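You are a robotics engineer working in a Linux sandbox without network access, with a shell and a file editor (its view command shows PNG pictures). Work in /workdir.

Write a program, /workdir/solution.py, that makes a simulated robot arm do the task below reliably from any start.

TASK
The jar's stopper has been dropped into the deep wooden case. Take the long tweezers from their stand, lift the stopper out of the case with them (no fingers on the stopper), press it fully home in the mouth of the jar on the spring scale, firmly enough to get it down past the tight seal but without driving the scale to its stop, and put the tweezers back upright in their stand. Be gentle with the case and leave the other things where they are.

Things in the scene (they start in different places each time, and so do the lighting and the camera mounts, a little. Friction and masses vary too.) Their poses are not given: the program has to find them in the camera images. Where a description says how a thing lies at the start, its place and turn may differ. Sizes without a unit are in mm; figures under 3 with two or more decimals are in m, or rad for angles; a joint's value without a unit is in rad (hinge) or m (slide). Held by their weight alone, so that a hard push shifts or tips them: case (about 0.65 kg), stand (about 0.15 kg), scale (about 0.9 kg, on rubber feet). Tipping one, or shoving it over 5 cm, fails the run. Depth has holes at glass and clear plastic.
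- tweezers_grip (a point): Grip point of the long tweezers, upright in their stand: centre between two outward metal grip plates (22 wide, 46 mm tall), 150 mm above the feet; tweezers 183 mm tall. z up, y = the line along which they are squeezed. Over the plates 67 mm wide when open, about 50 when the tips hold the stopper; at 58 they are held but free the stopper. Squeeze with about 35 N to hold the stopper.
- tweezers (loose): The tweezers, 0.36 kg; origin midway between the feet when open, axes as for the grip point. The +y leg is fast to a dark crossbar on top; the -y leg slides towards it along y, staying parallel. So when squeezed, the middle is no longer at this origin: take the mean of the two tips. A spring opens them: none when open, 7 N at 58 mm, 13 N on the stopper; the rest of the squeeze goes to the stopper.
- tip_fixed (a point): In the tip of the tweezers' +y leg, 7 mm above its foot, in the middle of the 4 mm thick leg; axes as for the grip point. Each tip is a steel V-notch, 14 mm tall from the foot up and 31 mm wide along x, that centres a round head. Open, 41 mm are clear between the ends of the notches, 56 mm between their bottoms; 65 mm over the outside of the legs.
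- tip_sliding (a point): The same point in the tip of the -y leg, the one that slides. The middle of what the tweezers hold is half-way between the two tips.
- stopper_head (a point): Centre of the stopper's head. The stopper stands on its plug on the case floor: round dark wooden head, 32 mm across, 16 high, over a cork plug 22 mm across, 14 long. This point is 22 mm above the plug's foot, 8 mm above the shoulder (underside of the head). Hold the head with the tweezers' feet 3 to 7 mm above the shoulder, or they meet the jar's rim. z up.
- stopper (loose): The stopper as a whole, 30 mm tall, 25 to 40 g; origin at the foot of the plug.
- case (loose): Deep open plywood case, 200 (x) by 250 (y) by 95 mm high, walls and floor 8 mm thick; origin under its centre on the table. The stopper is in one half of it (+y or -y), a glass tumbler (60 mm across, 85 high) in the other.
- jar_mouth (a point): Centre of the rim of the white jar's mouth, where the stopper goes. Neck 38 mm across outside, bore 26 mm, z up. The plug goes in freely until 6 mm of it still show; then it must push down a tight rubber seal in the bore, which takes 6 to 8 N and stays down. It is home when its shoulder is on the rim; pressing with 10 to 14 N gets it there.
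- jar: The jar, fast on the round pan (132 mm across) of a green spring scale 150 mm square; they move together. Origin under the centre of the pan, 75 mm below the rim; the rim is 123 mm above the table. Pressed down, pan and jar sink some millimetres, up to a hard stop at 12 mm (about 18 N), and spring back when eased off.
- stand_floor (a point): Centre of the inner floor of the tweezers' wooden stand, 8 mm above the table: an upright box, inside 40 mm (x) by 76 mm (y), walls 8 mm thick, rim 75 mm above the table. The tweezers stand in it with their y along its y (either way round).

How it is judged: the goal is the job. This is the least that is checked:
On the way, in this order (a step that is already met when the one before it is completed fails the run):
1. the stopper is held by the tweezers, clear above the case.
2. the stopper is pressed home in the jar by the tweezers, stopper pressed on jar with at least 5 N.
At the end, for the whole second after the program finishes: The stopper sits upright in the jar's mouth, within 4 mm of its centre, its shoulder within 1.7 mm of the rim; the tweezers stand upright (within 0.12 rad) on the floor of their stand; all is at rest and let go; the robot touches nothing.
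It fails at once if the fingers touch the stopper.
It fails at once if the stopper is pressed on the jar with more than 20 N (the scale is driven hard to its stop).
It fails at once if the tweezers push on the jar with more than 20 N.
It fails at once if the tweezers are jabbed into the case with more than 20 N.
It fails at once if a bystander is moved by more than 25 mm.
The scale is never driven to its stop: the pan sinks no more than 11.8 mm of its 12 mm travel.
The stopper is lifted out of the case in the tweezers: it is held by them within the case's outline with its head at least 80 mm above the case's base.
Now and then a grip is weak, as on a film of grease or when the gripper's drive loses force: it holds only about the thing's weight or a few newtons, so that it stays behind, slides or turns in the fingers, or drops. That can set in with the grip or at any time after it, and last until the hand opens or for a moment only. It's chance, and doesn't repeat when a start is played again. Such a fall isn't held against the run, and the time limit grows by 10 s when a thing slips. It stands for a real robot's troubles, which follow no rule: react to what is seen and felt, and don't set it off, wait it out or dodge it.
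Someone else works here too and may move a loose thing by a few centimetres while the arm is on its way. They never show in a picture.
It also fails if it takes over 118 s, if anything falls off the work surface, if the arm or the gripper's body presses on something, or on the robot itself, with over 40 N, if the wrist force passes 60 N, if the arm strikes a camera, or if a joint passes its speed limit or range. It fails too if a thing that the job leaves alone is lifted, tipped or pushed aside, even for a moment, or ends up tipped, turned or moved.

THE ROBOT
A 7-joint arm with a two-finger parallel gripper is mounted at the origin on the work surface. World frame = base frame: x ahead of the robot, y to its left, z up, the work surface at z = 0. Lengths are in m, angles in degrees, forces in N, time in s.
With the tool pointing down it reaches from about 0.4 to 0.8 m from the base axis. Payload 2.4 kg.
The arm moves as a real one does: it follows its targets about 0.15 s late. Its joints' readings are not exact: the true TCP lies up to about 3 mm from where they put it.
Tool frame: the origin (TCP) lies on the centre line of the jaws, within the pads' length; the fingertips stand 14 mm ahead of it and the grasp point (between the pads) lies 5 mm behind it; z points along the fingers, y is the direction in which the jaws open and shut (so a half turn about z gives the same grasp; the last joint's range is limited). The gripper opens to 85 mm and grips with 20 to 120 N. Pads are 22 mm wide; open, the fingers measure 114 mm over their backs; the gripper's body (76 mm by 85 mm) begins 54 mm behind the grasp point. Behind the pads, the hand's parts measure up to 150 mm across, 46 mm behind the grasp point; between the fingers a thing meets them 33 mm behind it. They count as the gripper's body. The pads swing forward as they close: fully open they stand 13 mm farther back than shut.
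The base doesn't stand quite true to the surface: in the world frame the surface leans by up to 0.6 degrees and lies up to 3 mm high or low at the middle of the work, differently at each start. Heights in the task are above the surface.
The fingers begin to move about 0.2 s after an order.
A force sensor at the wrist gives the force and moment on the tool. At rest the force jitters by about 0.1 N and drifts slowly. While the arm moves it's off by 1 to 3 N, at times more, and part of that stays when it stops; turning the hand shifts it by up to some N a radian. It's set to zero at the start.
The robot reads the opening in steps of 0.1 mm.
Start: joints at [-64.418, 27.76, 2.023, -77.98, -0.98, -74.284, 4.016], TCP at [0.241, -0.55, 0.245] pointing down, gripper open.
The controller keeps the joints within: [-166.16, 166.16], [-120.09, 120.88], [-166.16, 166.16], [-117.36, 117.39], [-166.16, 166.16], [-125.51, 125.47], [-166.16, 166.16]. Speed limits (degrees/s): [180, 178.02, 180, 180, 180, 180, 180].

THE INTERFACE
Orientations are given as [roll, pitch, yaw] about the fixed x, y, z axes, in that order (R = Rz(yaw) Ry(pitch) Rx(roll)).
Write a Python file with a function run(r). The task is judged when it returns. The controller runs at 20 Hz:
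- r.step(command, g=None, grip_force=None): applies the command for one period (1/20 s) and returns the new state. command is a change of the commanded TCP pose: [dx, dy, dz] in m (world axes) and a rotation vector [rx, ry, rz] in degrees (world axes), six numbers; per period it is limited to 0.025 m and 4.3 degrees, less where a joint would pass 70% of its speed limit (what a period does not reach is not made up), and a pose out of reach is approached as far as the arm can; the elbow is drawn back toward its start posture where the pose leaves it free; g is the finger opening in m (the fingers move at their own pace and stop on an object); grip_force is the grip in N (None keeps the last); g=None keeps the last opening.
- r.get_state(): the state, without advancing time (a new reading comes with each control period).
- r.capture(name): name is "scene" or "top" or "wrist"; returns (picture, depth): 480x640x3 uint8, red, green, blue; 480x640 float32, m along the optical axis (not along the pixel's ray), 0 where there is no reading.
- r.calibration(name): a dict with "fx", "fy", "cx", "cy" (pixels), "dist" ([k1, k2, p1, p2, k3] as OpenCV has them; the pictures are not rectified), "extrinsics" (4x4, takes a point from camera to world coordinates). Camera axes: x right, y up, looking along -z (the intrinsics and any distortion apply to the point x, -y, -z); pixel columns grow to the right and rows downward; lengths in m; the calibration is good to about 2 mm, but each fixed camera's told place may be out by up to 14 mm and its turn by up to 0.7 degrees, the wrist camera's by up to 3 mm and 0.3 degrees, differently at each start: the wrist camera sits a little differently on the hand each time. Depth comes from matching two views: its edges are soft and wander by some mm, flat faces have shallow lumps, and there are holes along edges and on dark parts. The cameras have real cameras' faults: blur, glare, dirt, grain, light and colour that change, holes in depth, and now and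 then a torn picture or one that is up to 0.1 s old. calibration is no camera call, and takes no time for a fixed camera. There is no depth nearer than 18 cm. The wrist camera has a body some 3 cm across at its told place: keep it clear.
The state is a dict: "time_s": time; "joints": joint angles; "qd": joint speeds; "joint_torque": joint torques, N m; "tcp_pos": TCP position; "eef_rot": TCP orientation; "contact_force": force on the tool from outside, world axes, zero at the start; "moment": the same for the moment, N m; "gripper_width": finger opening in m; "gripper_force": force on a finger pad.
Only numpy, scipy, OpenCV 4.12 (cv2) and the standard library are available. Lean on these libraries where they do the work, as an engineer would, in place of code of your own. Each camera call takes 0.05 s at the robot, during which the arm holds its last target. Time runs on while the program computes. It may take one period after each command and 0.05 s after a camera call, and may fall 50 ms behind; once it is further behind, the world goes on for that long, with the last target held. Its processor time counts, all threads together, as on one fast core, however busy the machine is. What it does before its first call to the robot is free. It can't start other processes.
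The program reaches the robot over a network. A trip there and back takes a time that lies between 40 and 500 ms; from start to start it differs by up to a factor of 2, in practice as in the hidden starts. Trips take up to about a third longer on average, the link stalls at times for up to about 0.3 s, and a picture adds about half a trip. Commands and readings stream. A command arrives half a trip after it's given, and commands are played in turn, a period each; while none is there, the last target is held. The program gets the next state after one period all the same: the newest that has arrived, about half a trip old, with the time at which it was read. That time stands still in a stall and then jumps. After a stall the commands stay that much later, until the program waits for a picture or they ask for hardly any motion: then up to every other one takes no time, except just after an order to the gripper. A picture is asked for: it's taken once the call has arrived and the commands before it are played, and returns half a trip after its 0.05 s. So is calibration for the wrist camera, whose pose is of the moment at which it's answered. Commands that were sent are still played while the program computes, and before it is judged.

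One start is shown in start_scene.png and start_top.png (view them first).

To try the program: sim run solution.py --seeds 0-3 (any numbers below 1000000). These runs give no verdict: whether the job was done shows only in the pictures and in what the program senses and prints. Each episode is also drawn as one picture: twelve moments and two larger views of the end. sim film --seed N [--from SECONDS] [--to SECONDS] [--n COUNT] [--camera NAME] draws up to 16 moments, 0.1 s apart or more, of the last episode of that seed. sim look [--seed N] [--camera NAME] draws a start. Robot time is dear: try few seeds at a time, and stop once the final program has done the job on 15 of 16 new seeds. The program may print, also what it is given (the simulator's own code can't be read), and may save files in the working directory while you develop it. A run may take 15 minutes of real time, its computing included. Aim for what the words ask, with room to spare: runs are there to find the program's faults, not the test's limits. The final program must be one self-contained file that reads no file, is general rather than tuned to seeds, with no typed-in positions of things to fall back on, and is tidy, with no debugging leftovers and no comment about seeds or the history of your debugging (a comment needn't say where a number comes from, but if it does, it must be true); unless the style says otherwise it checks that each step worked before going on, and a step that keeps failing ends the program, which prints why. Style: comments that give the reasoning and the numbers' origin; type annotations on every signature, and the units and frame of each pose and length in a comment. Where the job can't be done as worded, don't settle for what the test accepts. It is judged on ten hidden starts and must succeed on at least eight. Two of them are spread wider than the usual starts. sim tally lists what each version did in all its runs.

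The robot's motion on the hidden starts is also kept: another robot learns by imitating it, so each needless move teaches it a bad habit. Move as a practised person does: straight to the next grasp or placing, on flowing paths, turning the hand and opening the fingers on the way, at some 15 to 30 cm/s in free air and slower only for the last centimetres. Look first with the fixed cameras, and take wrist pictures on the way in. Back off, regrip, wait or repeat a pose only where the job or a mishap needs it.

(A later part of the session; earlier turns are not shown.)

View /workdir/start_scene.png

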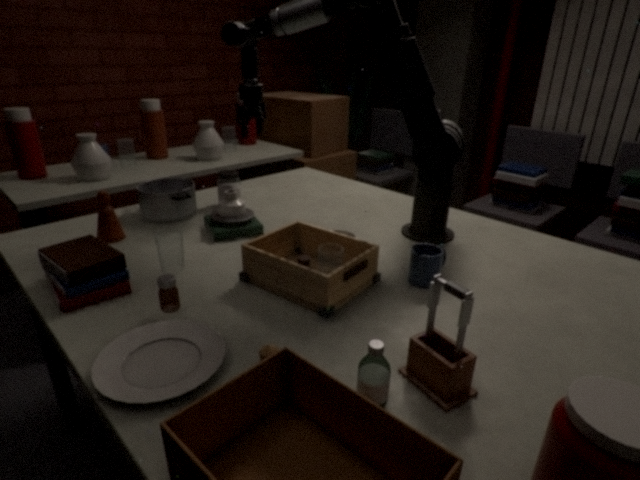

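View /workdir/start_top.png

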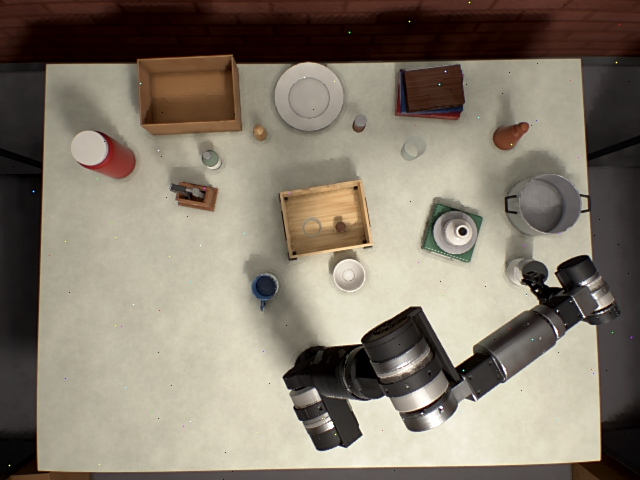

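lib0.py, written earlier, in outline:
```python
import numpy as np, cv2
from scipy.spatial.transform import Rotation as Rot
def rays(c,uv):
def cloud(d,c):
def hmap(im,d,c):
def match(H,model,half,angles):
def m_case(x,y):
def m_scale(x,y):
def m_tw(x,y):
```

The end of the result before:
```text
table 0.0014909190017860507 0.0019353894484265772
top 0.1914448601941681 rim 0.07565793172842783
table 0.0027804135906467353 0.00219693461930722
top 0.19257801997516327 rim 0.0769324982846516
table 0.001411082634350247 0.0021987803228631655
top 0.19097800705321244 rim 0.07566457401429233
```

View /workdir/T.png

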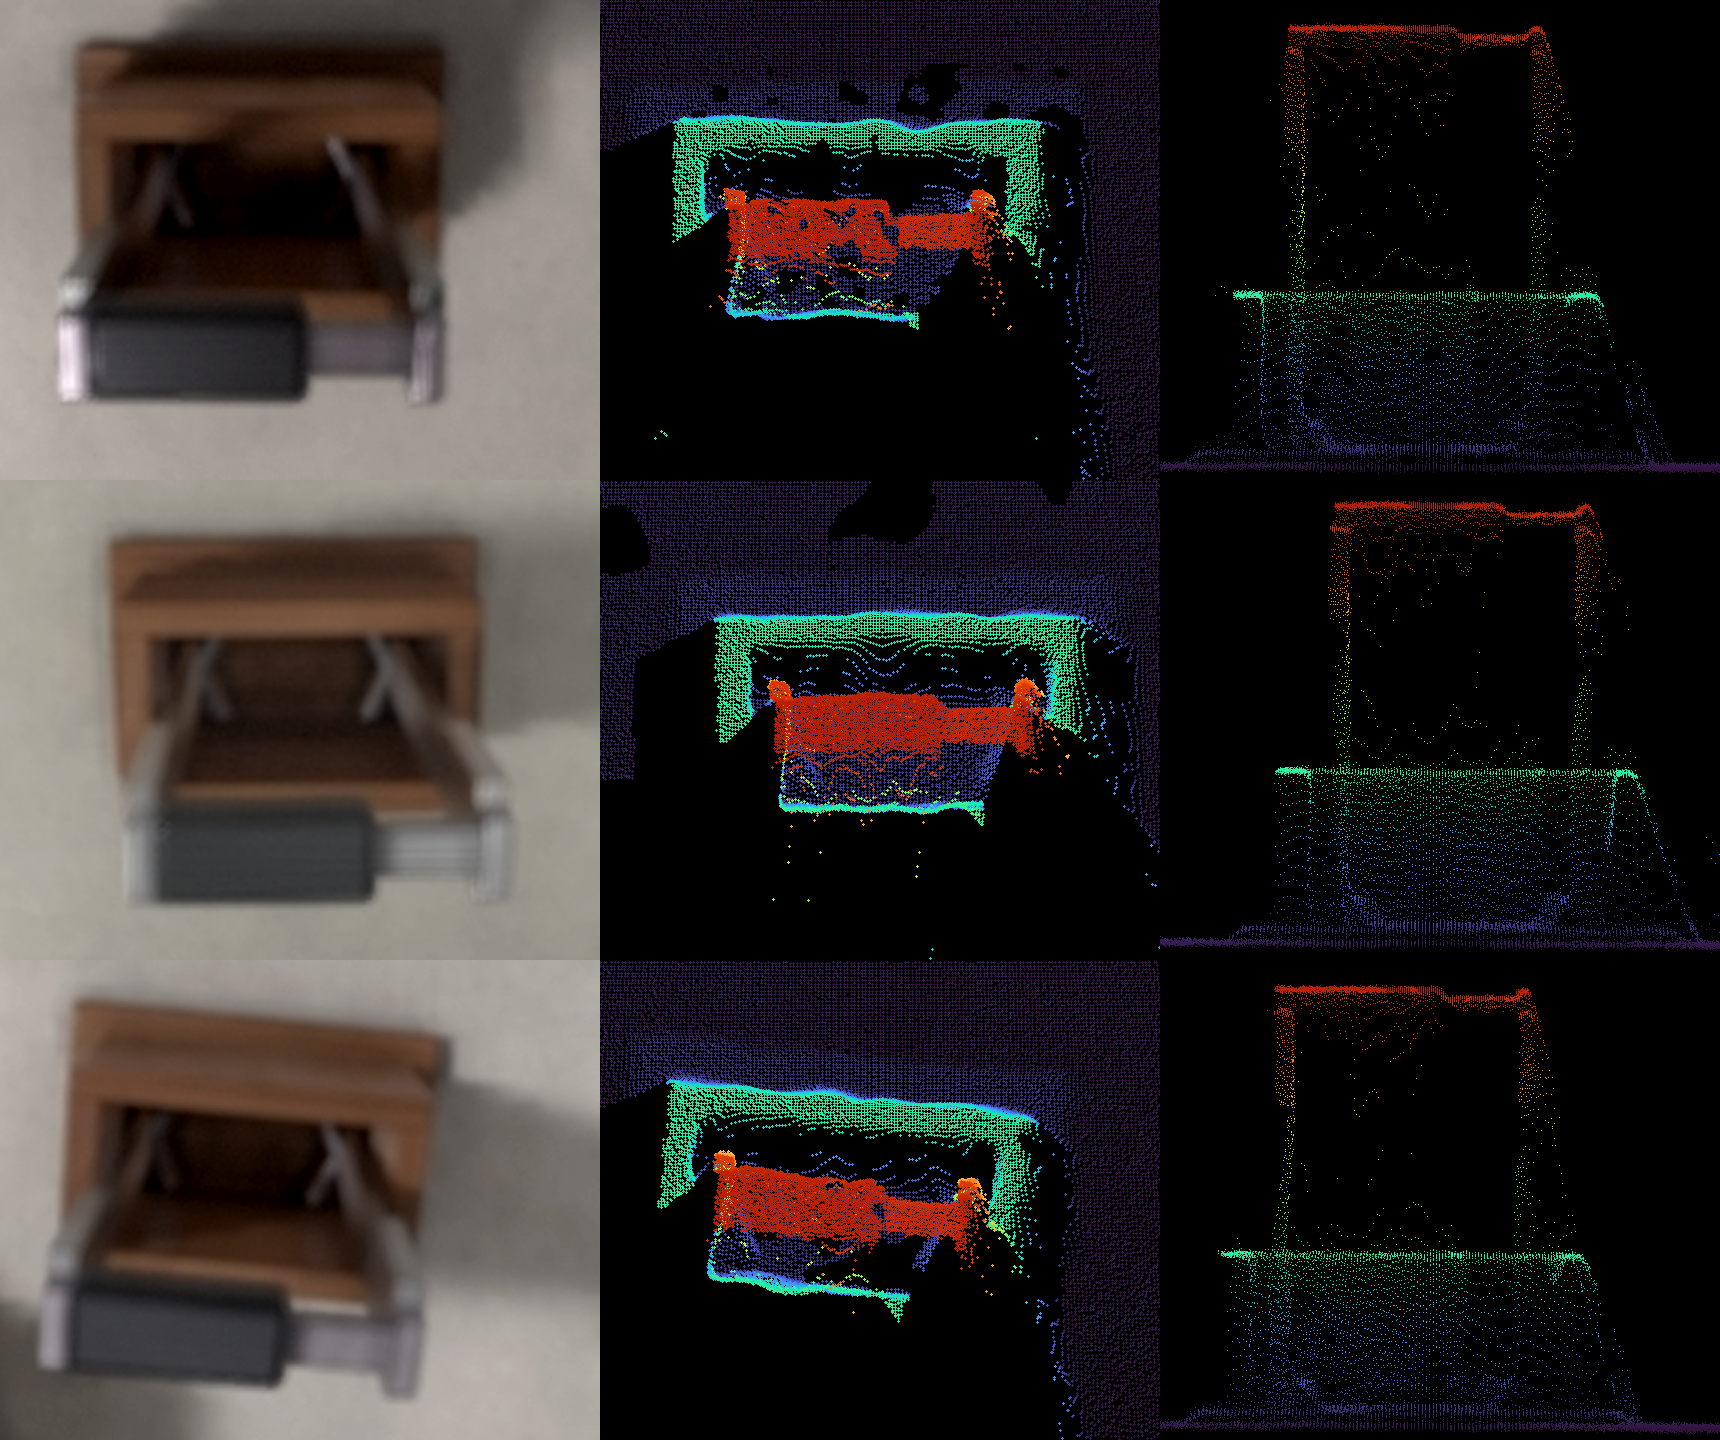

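```bash
cd /workdir; cat > p2.py <<'E'
import numpy as np, cv2, pickle, time
from scipy.spatial.transform import Rotation as Rot
E
sed -e '/^if __name__/,$d' lib0.py >> p2.py; cat >> p2.py <<'E'
def run(r):
    log=[];caps=[]
    s=r.get_state();c=r.calibration('top');im,d=r.capture('top')
    ca,sc,tw=survey(im,d,c)
    s=r.get_state()
    st={'q':np.r_[s['tcp_pos'],np.radians(s['eef_rot'][2])],'g':None,'f':None}
    def step(q):
        dq=q-st['q'];s=r.step(np.r_[dq[:3],0,0,np.degrees(dq[3])],st['g'],st['f']);st['q']=q.copy();log.append((q.copy(),st['g'],s));return s
    def mv(*legs):
        Q=[st['q']]
        for q,v in legs:
            q=np.array(q,float);n=int(np.ceil(max(np.linalg.norm((q-Q[-1])[:3])/v,abs(q-Q[-1])[3]/1.)*20))+1
            Q+=list(np.linspace(Q[-1],q,n+1)[1:])
        w=np.hanning(11)[1:-1];w/=w.sum();Q=np.array([Q[0]]*8+Q[1:]+[Q[-1]]*8)
        for q in np.stack([np.convolve(Q[:,i],w,'valid') for i in range(4)],1): step(q)
    def hold(n):
        for i in range(n): s=step(st['q'])
        return s
    def cap(tag):
        hold(3);a=r.capture('wrist');s1=r.get_state();c=r.calibration('wrist');s=r.get_state();caps.append((tag,a,c,s1,s));print(tag,s1['time_s'],(s1['tcp_pos']-st['q'][:3]).round(4),s['contact_force'].round(1),s['gripper_width'],s['gripper_force'])
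        return cloud(a[1],c)[a[1]>0]
    try:
        legs=[([*tw[0],.27,tw[1]],.25)]
        if tw[0][1]>0: legs.insert(0,([.45,-.15,.27,-.4],.25))
        mv(*legs);P=cap('tw')
        P=P[np.linalg.norm(P[:,:2]-tw[0],axis=1)<.09];top=np.median(P[P[:,2]>.18,2]);B=P[P[:,2]>top-.006,:2]
        u=np.linalg.svd(B-B.mean(0),full_matrices=False)[2][0];u*=np.sign(u[1]);n=np.array([u[1],-u[0]]);yaw=np.arctan2(n[1],n[0])
        cen=u*np.percentile(B@u,[1,99]).mean()+n*np.percentile(B@n,[5,95]).mean();zg=top-.033-.005+.006
        print(cen,tw[0],yaw,tw[1],top)
        mv(([*cen,.215,yaw],.15),([*cen,zg,yaw],.1));cap('pre')
        st['g']=.058;st['f']=35;hold(16);cap('grip')
        mv(([*cen,.29,yaw],.2),([*ca[0],.29,yaw],.25));P=cap('case')
        l=(P[:,:2]-ca[0])@np.array([[np.cos(ca[1]),-np.sin(ca[1])],[np.sin(ca[1]),np.cos(ca[1])]])
        P=P[(abs(l[:,0])<.07)&(abs(l[:,1])<.095)];fl=np.median(P[:,2]);S=P[abs(P[:,2]-fl-.03)<.003];sp=np.median(S,0)
        for i in range(3): sp=S[np.linalg.norm(S-sp,axis=1)<.022].mean(0)
        print('stopper',sp,fl,len(S));zs=zg+.019+(fl-(top-.183))
        mv(([sp[0]-.02,sp[1],.28,yaw],.2));cap('case2')
        mv(([*sp[:2],.26,yaw],.15),([*sp[:2],zs+.025,yaw],.15));cap('low')
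        mv(([*sp[:2],zs,yaw],.03));cap('at')
        st['g']=.04;hold(16);cap('sq')
        mv(([*sp[:2],.325,yaw],.2),([sc[0][0]-.035,sc[0][1],.325,yaw],.25));P=cap('jar')
        mv(([*sc[0],.32,yaw],.1));cap('jar2')
    finally:
        f="/workdir/d/p2_%d_%d.pkl"%(abs(tw[0][0])*1e3,abs(tw[0][1])*1e3);print(f)
        pickle.dump((log,caps),open(f,'wb'))
E
sim run p2.py --seeds 0,2,5
```

```text
seed 0: ran (28.22 s, 0.88 s of it while the program computed)
  peaks (forces smoothed over 0.04 s; joint_speed as a share of its limit): {'wrist_N': 13.72, 'joint_speed': 0.19}
  printed:
    tw 3.7333 [-0.0003 -0.0006  0.0007] [-4.3 -1.9 -0.2] 0.085396 0.0
    [ 0.40045228 -0.38686231] [ 0.4  -0.38] 0.16346928707670214 0.17453292519943295 0.1924731485069041
    pre 6.35 [-0.0004  0.0001  0.0001] [-3.9 -1.9 -0.1] 0.085396 0.0
    grip 8.275 [ 0.0008 -0.0014  0.0017] [-3.8 -1.9  6.9] 0.058164 6.012224033474922
    case 11.9917 [-0.0001 -0.0011  0.0004] [-3.9 -1.8 -3.7] 0.058164 6.899907812476158
    stopper [ 0.53476262 -0.09696344  0.041561  ] 0.01276032436141239 886
    case2 13.95 [-0.0001 -0.0006  0.0006] [-4.1 -1.9 -3.6] 0.058164 6.900249347090721
    low 16.0917 [ 0.0002 -0.0004  0.0007] [-4.3 -1.6 -3.6] 0.058164 6.900037229061127
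    at 18.5167 [-0.0001 -0.0003  0.0003] [-4.  -2.1 -3.5] 0.058164 6.900020018219948
    sq 20.375 [ 0.0001 -0.0004  0.0003] [-3.9 -1.9 -3.8] 0.047951999999999995 36.59903705120087
    jar 24.4417 [ 0.0004 -0.0009  0.0004] [-4.  -1.8 -3.9] 0.047951999999999995 36.66387498378754
    jar2 26.3417 [ 0.0004 -0.0011  0.0006] [-4.3 -2.1 -4.1] 0.047951999999999995 36.66680037975311
    /workdir/d/p2_400_379.pkl
seed 2: ran (25.3 s, 1.08 s of it while the program computed)
  peaks (forces smoothed over 0.04 s; joint_speed as a share of its limit): {'wrist_N': 13.51, 'joint_speed': 0.16}
  printed:
    tw 3.25 [-0.0009 -0.0002 -0.    ] [0.3 0.3 0.2] 0.085396 0.0
    [ 0.34759927 -0.32381843] [ 0.36 -0.32] -0.37696628020381534 -0.3490658503988659 0.18648526050001435
    pre 5.6917 [-0.0004  0.0002 -0.    ] [-0.1  0.5  0.3] 0.085396 0.0
    grip 7.3167 [ 0.0006 -0.0011  0.0012] [-0.3  0.5  7.8] 0.058164 5.95506526529789
    case 10.5583 [-0.0004 -0.0007  0.0002] [ 0.1  0.3 -3.6] 0.058164 6.8991900980472565
    stopper [ 0.51461368 -0.09469194  0.03573809] 0.006163271727071207 879
    case2 12.0 [-0.0001 -0.0001  0.0002] [ 0.3  0.4 -3.3] 0.058164 6.898254454135895
    low 13.9167 [-0.     -0.0001  0.0004] [ 0.4  0.6 -3.8] 0.058164 6.8983858823776245
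    at 16.0667 [-0.0003 -0.     -0.0001] [ 0.1  0.7 -3.3] 0.058164 6.898381412029266
    sq 17.8333 [ 0.0001 -0.0001  0.    ] [ 0.1  0.6 -3.8] 0.047951999999999995 36.58694386482239
    jar 21.85 [ 0.0003 -0.001   0.0005] [ 0.3  0.3 -3.8] 0.047951999999999995 36.64903700351715
    jar2 23.5333 [ 0.0005 -0.0011  0.0003] [-0.1  0.5 -3.6] 0.047951999999999995 36.64896011352539
    /workdir/d/p2_360_319.pkl
seed 5: ran (26.87 s, 0.95 s of it while the program computed)
  peaks (forces smoothed over 0.04 s; joint_speed as a share of its limit): {'wrist_N': 11.02, 'joint_speed': 0.17}
  printed:
    tw 5.9167 [ 0.0001 -0.001   0.0005] [-0.5 -0.9  0.1] 0.085396 0.0
    [0.35611809 0.28409923] [0.352 0.292] -0.3872630394765511 -0.3490658503988659 0.19128324194563198
    pre 8.2417 [-0.0004 -0.0011  0.    ] [-0.6 -0.6  0.1] 0.085396 0.0
    grip 9.8083 [0.0013 0.0003 0.0015] [-0.8 -1.1  8.9] 0.058164 6.0783422738313675
    case 12.8917 [-0.0005  0.0007  0.0003] [-0.7 -0.9 -3.5] 0.058164 6.872733905911446
    stopper [0.50520385 0.02733467 0.03699936] 0.007642051398531968 786
    case2 14.5333 [ 0.0003 -0.0007  0.0003] [-0.7 -0.8 -3.5] 0.058164 6.873004361987114
    low 16.4917 [ 0.0002 -0.      0.0005] [-0.4 -0.8 -3.5] 0.058164 6.8759820610284805
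    at 18.575 [ 0.0001 -0.0003  0.0003] [-0.8 -0.8 -3.5] 0.058164 6.873442232608795
    sq 20.175 [ 0.     -0.0003  0.0002] [-0.4 -0.9 -3.3] 0.047951999999999995 36.54206871986389
    jar 23.5167 [0.0006 0.0007 0.0003] [-0.9 -0.9 -4. ] 0.047951999999999995 36.639917492866516
    jar2 25.1667 [ 0.0002 -0.0005 -0.0001] [-0.6 -0.7 -3.9] 0.047951999999999995 36.64091169834137
    /workdir/d/p2_352_292.pkl
seed 0 drawn, picture: /workdir/pics/film_15_0.png
seed 2 drawn, picture: /workdir/pics/film_15_2.png
seed 5 drawn, picture: /workdir/pics/film_15_5.png
3 run
```

```bash
cd /workdir; cat > v5.py <<'E'
import pickle,glob,numpy as np,cv2
from lib0 import *
R=[]
for f in sorted(glob.glob('d/p2_*.pkl')):
    log,caps=pickle.load(open(f,'rb'));a=[];b=[]
    for tag,(im,d),c,s1,s in caps:
        if tag not in('case2','low','sq','jar','jar2'):continue
        h=s['tcp_pos'][2]-cloud(d,c)[...,2];v=cv2.applyColorMap(np.clip((.21-h)/0.1*255,0,255).astype('u1'),cv2.COLORMAP_TURBO); v[d==0]=0
        im=np.clip(im*(150/np.percentile(im[140:290,250:400],70)),0,255).astype('u1')
        z=lambda x:cv2.resize(x[150:280,245:400],None,fx=2.5,fy=2.5,interpolation=cv2.INTER_CUBIC)
        a.append(z(im[:,:,::-1]));b.append(z(v))
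    R+=[np.hstack(a),np.hstack(b)]
cv2.imwrite('T.png',np.vstack(R))
cv2.imwrite('S.png',np.hstack([caps[2][1][0],caps[3][1][0],caps[-2][1][0]])[:,:,::-1])
for q,g,s in log:
    if 8<s['time_s']<11: print(s['time_s'],g,round(q[2]*1e3,1),(s['tcp_pos']-q[:3]).round(4)*1e3,s['contact_force'].round(1),s['moment'].round(3),s['gripper_width'],round(s['gripper_force'],1))
E
python3 v5.py
```

View /workdir/T.png

View /workdir/S.png

```text
8.65 0.058 160.6 [ 0.8 -1.4  1.5] [-3.8 -2.   6.8] [-0.097  0.143  0.026] 0.058164 6.0
8.6833 0.058 161.5 [ 0.8 -1.4  0.7] [-3.9 -1.9  6.8] [-0.085  0.131  0.003] 0.058164 6.0
8.725 0.058 163.5 [ 0.8 -1.4 -1.4] [-3.8 -1.9  6.8] [-0.1    0.134  0.032] 0.058164 6.0
8.7917 0.058 167.2 [ 0.8 -1.4 -5.1] [-3.8 -1.9  6.9] [-0.093  0.129  0.024] 0.058164 6.0
8.8417 0.058 172.7 [  0.8  -1.4 -10.6] [-3.8 -1.9  6.9] [-0.091  0.136  0.015] 0.058164 6.0
8.9 0.058 180.0 [  0.8  -1.4 -17.8] [-3.9 -1.9  6.8] [-0.097  0.144  0.018] 0.058164 6.0
8.95 0.058 188.4 [  0.8  -1.4 -26.3] [-3.9 -1.9  6.9] [-0.1    0.146  0.036] 0.058164 6.0
9.0 0.058 197.5 [  0.8  -1.4 -35.3] [-3.8 -1.9  6.8] [-0.084  0.131  0.047] 0.058164 6.0
9.0333 0.058 206.7 [  0.8  -1.4 -44.6] [-3.8 -1.9  6.9] [-0.088  0.125  0.046] 0.058164 6.0
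9.1083 0.058 216.0 [  0.8  -1.3 -53.8] [-4.  -2.1  4.8] [-0.157  0.155  0.022] 0.058164 6.1
9.1583 0.058 225.2 [  0.8  -1.3 -62.9] [-3.6 -2.5  1. ] [-0.285  0.145  0.041] 0.058164 6.5
9.2083 0.058 234.5 [  0.3  -0.8 -71.9] [-3.9 -2.6 -3.8] [-0.134  0.07   0.035] 0.058164 6.9
9.2583 0.058 243.7 [ -0.4   0.2 -80.1] [-4.2 -1.7 -4.4] [-0.041  0.185  0.043] 0.058164 6.9
9.275 0.058 253.0 [ -0.6   0.4 -88.6] [-4.3 -1.6 -4.5] [-0.044  0.193  0.039] 0.058164 6.9
9.325 0.058 262.1 [ -0.9   0.5 -93.7] [-3.8 -1.6 -4.9] [-0.056  0.132  0.049] 0.058164 6.9
9.4 0.058 270.5 [ -0.8  -0.9 -92. ] [-4.9 -2.1 -3.8] [-0.089  0.14   0.027] 0.058164 6.9
9.45 0.058 277.7 [ -1.1  -3.7 -90.7] [-4.  -1.9 -3.4] [-0.091  0.14   0.018] 0.058164 6.9
9.45 0.058 283.3 [ -2.3  -8.3 -96.2] [-4.  -1.9 -3.4] [-0.091  0.14   0.018] 0.058164 6.9
9.5417 0.058 287.0 [ -3.8 -15.5 -83.3] [-3.9 -2.  -4.5] [-0.088  0.132  0.043] 0.058164 6.9
9.5917 0.058 289.0 [ -6.2 -24.5 -76.1] [-3.2 -2.2 -3.1] [-0.08   0.156  0.041] 0.058164 6.9
9.6583 0.058 289.8 [ -8.9 -35.  -64.6] [-3.6 -2.7 -3.3] [-0.099  0.151  0.017] 0.058164 6.9
9.7 0.058 290.0 [-11.9 -46.2 -57.1] [-3.9 -1.8 -3.9] [-0.08   0.119  0.056] 0.058164 6.9
9.7583 0.058 290.0 [-14.9 -57.9 -46.9] [-3.6 -2.1 -3.1] [-0.094  0.126  0.03 ] 0.058164 6.9
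9.8 0.058 290.0 [-17.9 -69.4 -40.4] [-3.8 -2.  -3.3] [-0.091  0.102  0.025] 0.058164 6.9
9.85 0.058 290.0 [-21.3 -80.5 -32.8] [-4.3 -2.2 -3.3] [-0.094  0.169  0.037] 0.058164 6.9
9.8917 0.058 290.0 [-24.4 -91.4 -26.4] [-5.1 -2.5 -3.7] [-0.13   0.155  0.023] 0.058164 6.9
9.9333 0.058 290.0 [ -27.2 -101.7  -20.2] [-4.9 -2.3 -3.6] [-0.134  0.169  0.035] 0.058164 6.9
9.975 0.058 290.0 [ -29.7 -111.1  -14.5] [-5.3 -2.7 -3.2] [-0.174  0.184  0.057] 0.058164 6.9
10.05 0.058 290.0 [ -30.9 -115.5   -6.6] [-4.6 -2.1 -3.5] [-0.163  0.187  0.044] 0.058164 6.9
10.1083 0.058 290.0 [ -31.1 -118.3   -2.4] [-4.  -3.4 -2.9] [-0.194  0.149  0.038] 0.058164 6.9
10.1417 0.058 290.0 [ -32.3 -123.5   -1. ] [-3.9 -2.3 -3.8] [-0.156  0.147  0.034] 0.058164 6.9
10.1917 0.058 290.0 [-3.260e+01 -1.242e+02  1.000e-01] [-4.4 -1.5 -3.1] [-0.109  0.147  0.045] 0.058164 6.9
10.2583 0.058 290.0 [ -32.2 -120.3    0.7] [-5.3 -1.8 -4.1] [-0.08   0.167  0.036] 0.058164 6.9
10.3083 0.058 290.0 [ -32.3 -120.3    0.9] [-4.2 -2.6 -3.5] [-0.094  0.124  0.025] 0.058164 6.9
10.3333 0.058 290.0 [ -33.8 -126.1    1. ] [-3.6 -2.3 -4.1] [-0.074  0.134  0.027] 0.058164 6.9
10.3583 0.058 290.0 [ -35.3 -131.8    1. ] [-4.1 -2.8 -3.7] [-0.077  0.144  0.037] 0.058164 6.9
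10.4583 0.058 290.0 [ -32.2 -120.3    1.2] [-3.8 -1.7 -4.3] [-0.073  0.132  0.04 ] 0.058164 6.9
10.4917 0.058 290.0 [ -33.2 -124.1    1.2] [-3.8 -2.7 -3.6] [-0.079  0.146  0.047] 0.058164 6.9
10.55 0.058 290.0 [ -32.7 -122.2    1.2] [-3.7 -2.2 -3.1] [-0.074  0.154  0.025] 0.058164 6.9
10.6083 0.058 290.0 [ -32.1 -120.2    1.2] [-3.8 -2.8 -3.6] [-0.085  0.138  0.031] 0.058164 6.9
10.6583 0.058 290.0 [ -32.1 -120.1    1.2] [-3.3 -2.9 -3.2] [-0.095  0.143  0.034] 0.058164 6.9
10.7083 0.058 290.0 [ -32.1 -120.     1.2] [-3.9 -2.7 -2.8] [-0.077  0.134  0.027] 0.058164 6.9
10.75 0.058 290.0 [ -32.6 -121.9    1.2] [-4.3 -3.  -2.9] [-0.069  0.129  0.043] 0.058164 6.9
10.7917 0.058 290.0 [ -33.1 -123.7    1.2] [-5.3 -3.2 -3.3] [-0.081  0.151  0.021] 0.058164 6.9
10.825 0.058 290.0 [ -34.2 -127.5    1.2] [-4.3 -3.1 -3.8] [-0.075  0.146  0.05 ] 0.058164 6.9
10.8667 0.058 290.0 [ -34.6 -129.     1.2] [-4.9 -2.7 -3.7] [-0.087  0.155  0.034] 0.058164 6.9
10.9167 0.058 290.0 [ -34.3 -128.     1.1] [-3.3 -2.4 -3.9] [-0.079  0.142  0.041] 0.058164 6.9
10.9917 0.058 290.0 [ -32.2 -119.8    1.2] [-4.1 -2.2 -3.9] [-0.101  0.13   0.056] 0.058164 6.9
```

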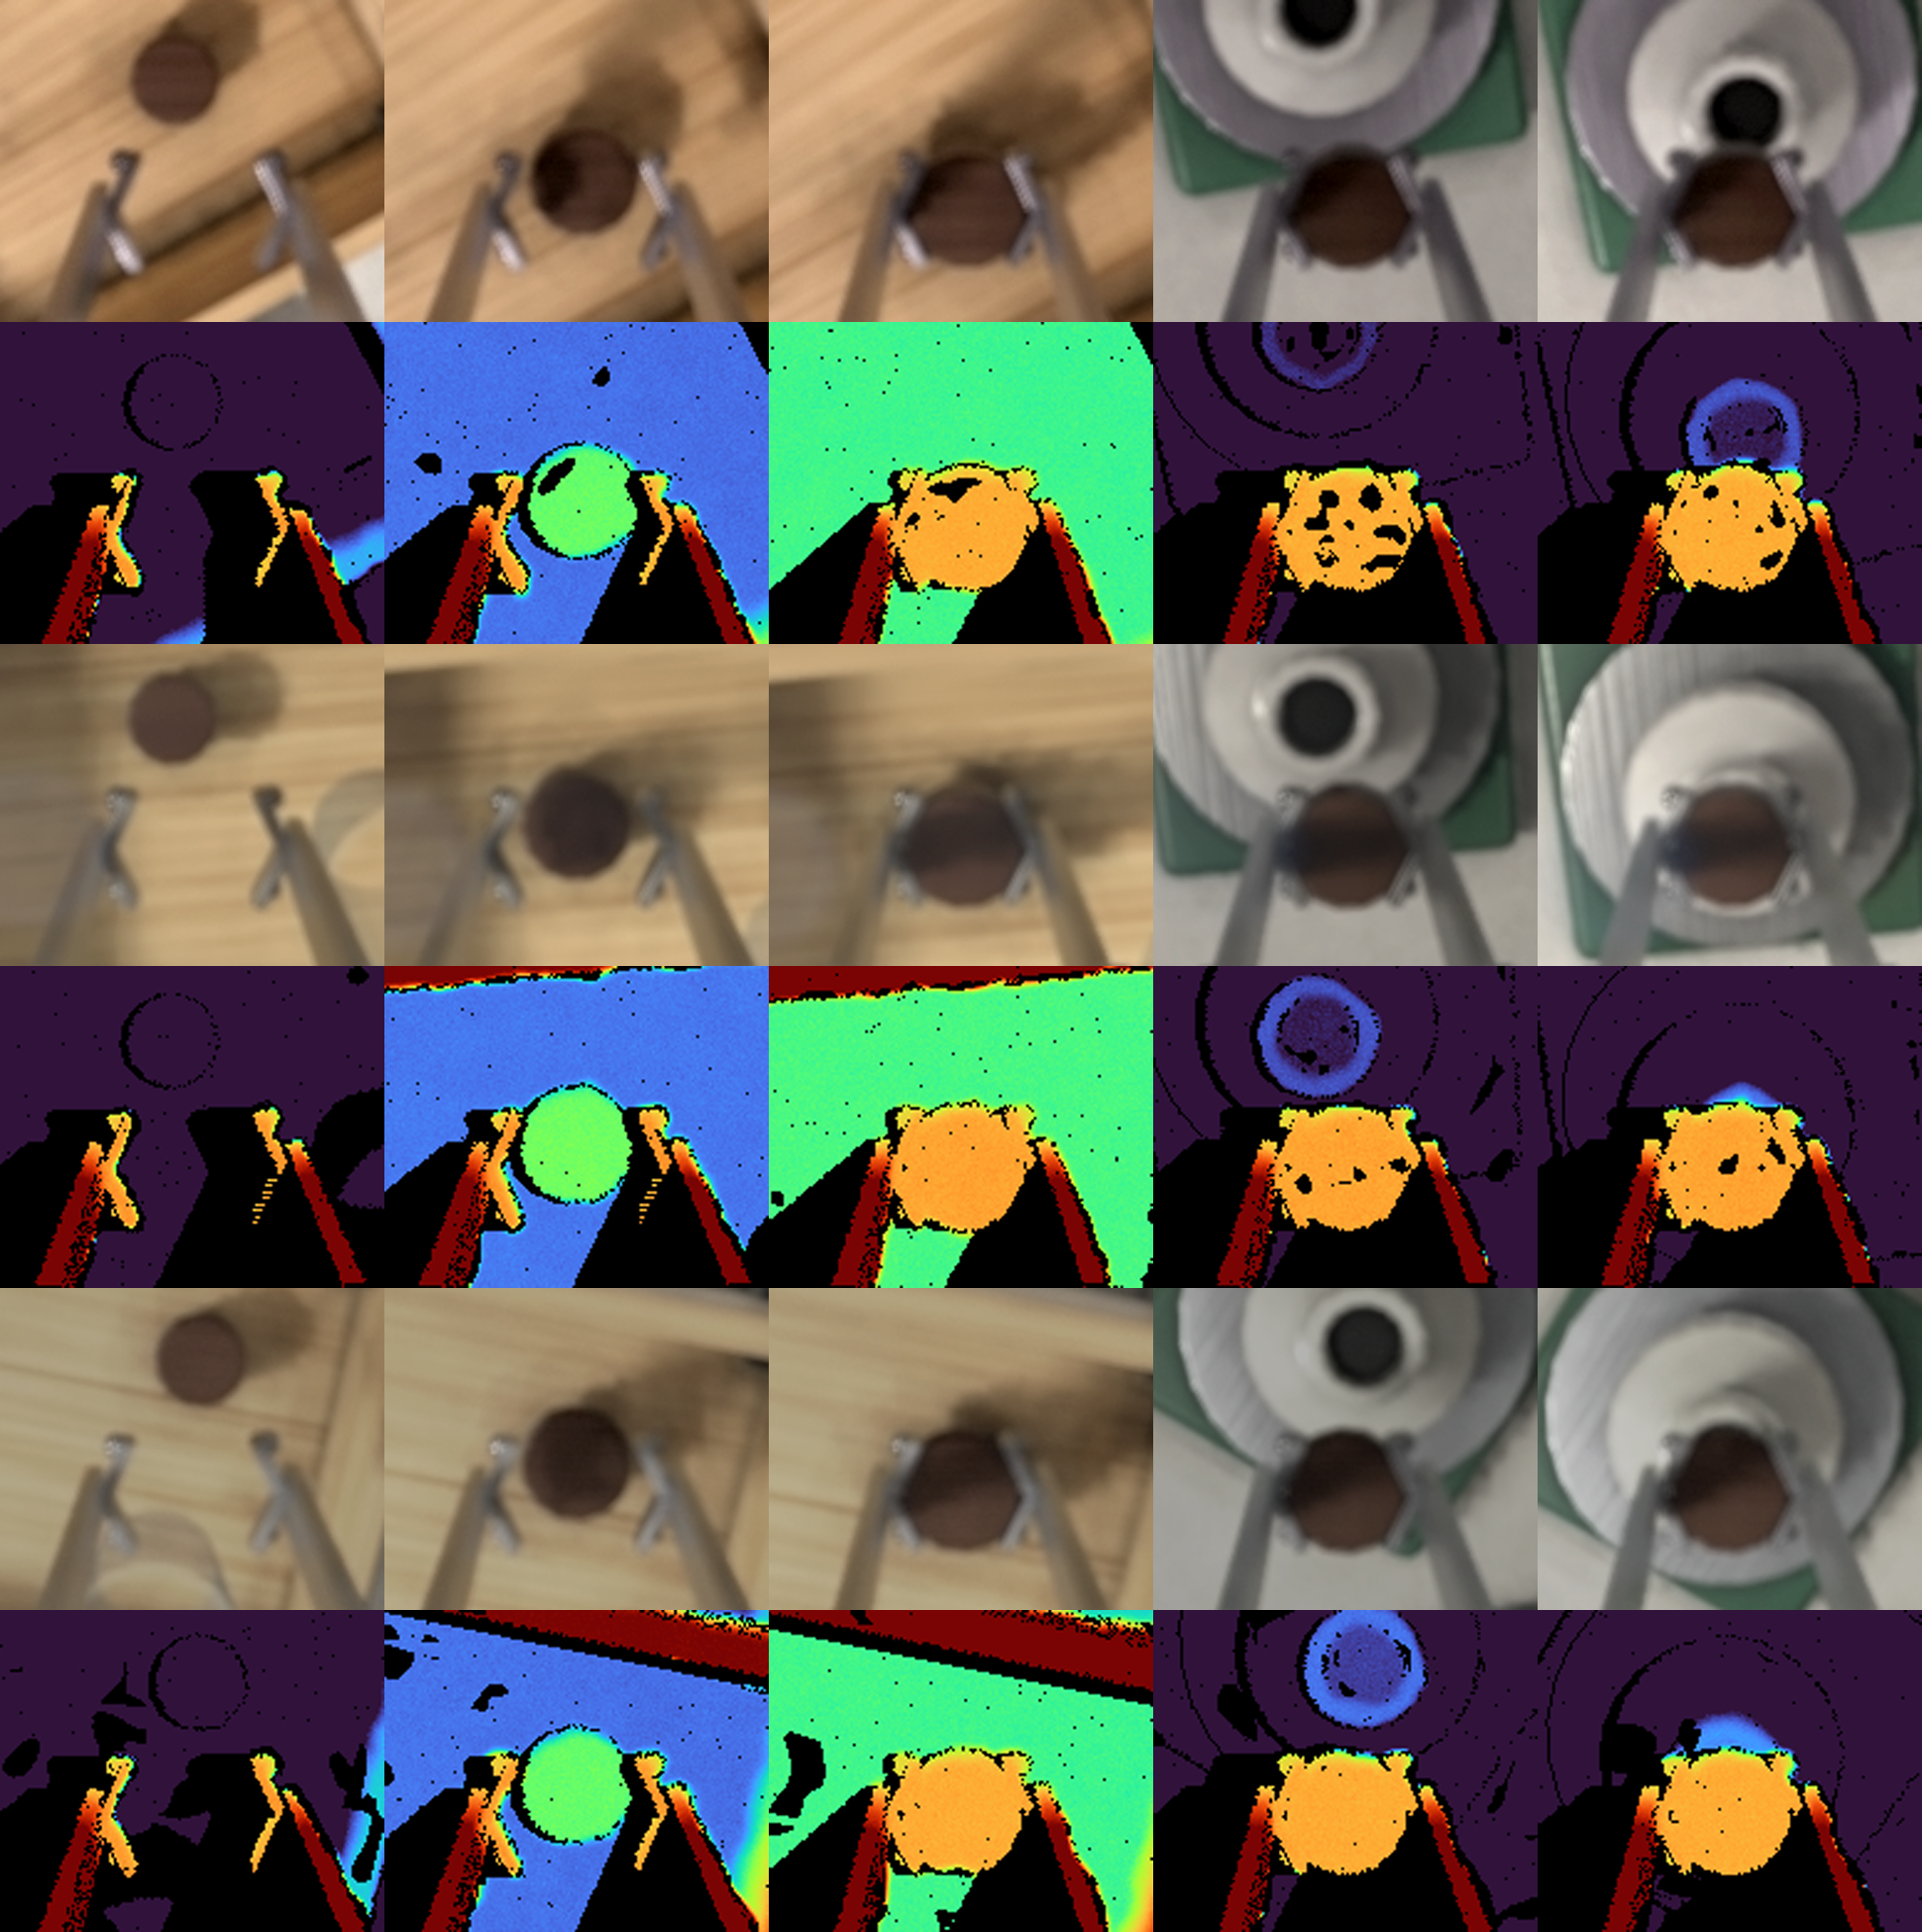

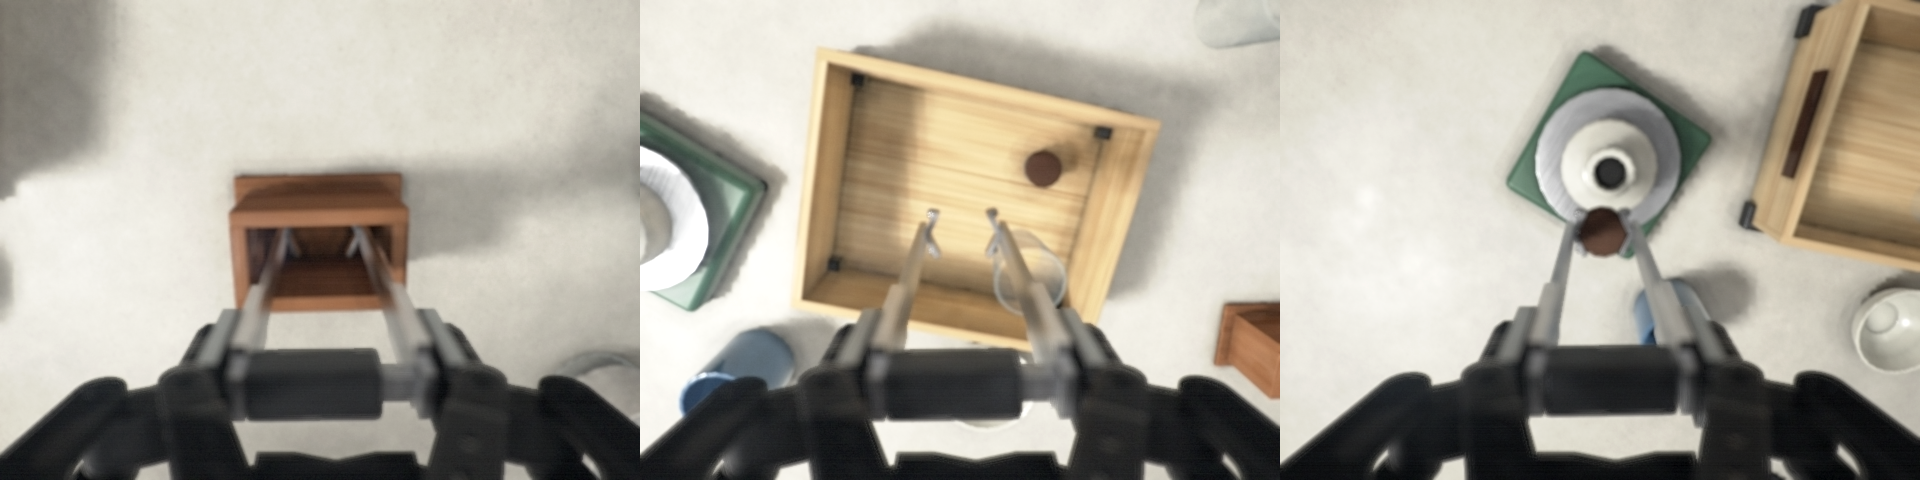

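```bash
cd /workdir; cat > v6.py <<'E'
import pickle,glob,numpy as np,cv2
from lib0 import *
R=[]
for f in sorted(glob.glob('d/p2_*.pkl')):
    log,caps=pickle.load(open(f,'rb'));a=[]
    for tag,(im,d),c,s1,s in caps:
        if tag not in('case2','jar'):continue
        Q=(cloud(d,c)[d>0]-s['tcp_pos'])@Rot.from_euler('xyz',s['eef_rot'],degrees=True).as_matrix()
        Q=Q[(abs(Q[:,0])<.04)&(abs(Q[:,1])<.04)&(Q[:,2]<.17)]
        col=cv2.applyColorMap(np.clip((.16-Q[:,2])/.04*255,0,255).astype('u1')[:,None],cv2.COLORMAP_TURBO)[:,0]
        A=np.zeros((600,400,3),'u1');B=np.zeros((600,280,3),'u1');C=B.copy()
        for q,k in zip(Q,col):
            cv2.circle(A,(int(200+q[1]*6000),int(300-q[0]*6000)),1,k.tolist(),-1)
            cv2.circle(B,(int(140+q[0]*4500),int((q[2]-.035)*4500)),0,(255,255,255) if q[1]>0 else (0,255,255),-1)
            cv2.circle(C,(int(140+q[1]*4500),int((q[2]-.035)*4500)),0,k.tolist(),-1)
        a+=[A,B,C]
        L=Q[(Q[:,2]>.06)&(Q[:,2]<.12)];print(tag,np.polyfit(L[:,2],L[:,0],1),[np.median(L[L[:,1]*k>0],0).round(4) for k in(1,-1)],len(L))
        T=Q[(Q[:,2]>.125)&(Q[:,2]<.16)&(abs(Q[:,1])<.024)];print('   z',np.percentile(T[:,2],[10,25,50,75]).round(4),len(T), 'head',np.median(T[np.hypot(T[:,0],T[:,1])<.01,2]) if tag=='jar' else '')
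    R.append(np.hstack(a))
cv2.imwrite('T.png',np.vstack(R))
E
python3 v6.py
```

View /workdir/T.png

```text
case2 [-0.01240028  0.00267605] [array([0.0038, 0.0265, 0.0841]), array([ 0.0037, -0.0242,  0.0842])] 647
   z [0.1373 0.1383 0.1408 0.145 ] 478 head 
jar [-0.02854899  0.00436786] [array([0.0041, 0.0218, 0.0866]), array([ 0.0033, -0.0197,  0.0851])] 596
   z [0.1397 0.1403 0.141  0.1417] 2040 head 0.1407754674347027
case2 [-0.0455811   0.00704644] [array([0.0063, 0.026 , 0.0832]), array([ 0.0049, -0.0253,  0.0885])] 660
   z [0.1367 0.1378 0.1391 0.1432] 486 head 
jar [-0.03214609  0.00691721] [array([0.0062, 0.0213, 0.0825]), array([ 0.0053, -0.0202,  0.0856])] 617
   z [0.1386 0.1392 0.1398 0.1405] 2342 head 0.13955610972413854
case2 [-0.00698245  0.00314115] [array([0.0051, 0.0256, 0.083 ]), array([ 0.0043, -0.0246,  0.0846])] 629
   z [0.1376 0.1385 0.1403 0.1439] 525 head 
jar [-0.01945414  0.00519893] [array([0.0047, 0.021 , 0.0861]), array([ 0.0045, -0.0205,  0.0835])] 588
   z [0.1397 0.1403 0.1409 0.1415] 2396 head 0.14076399805375925
```

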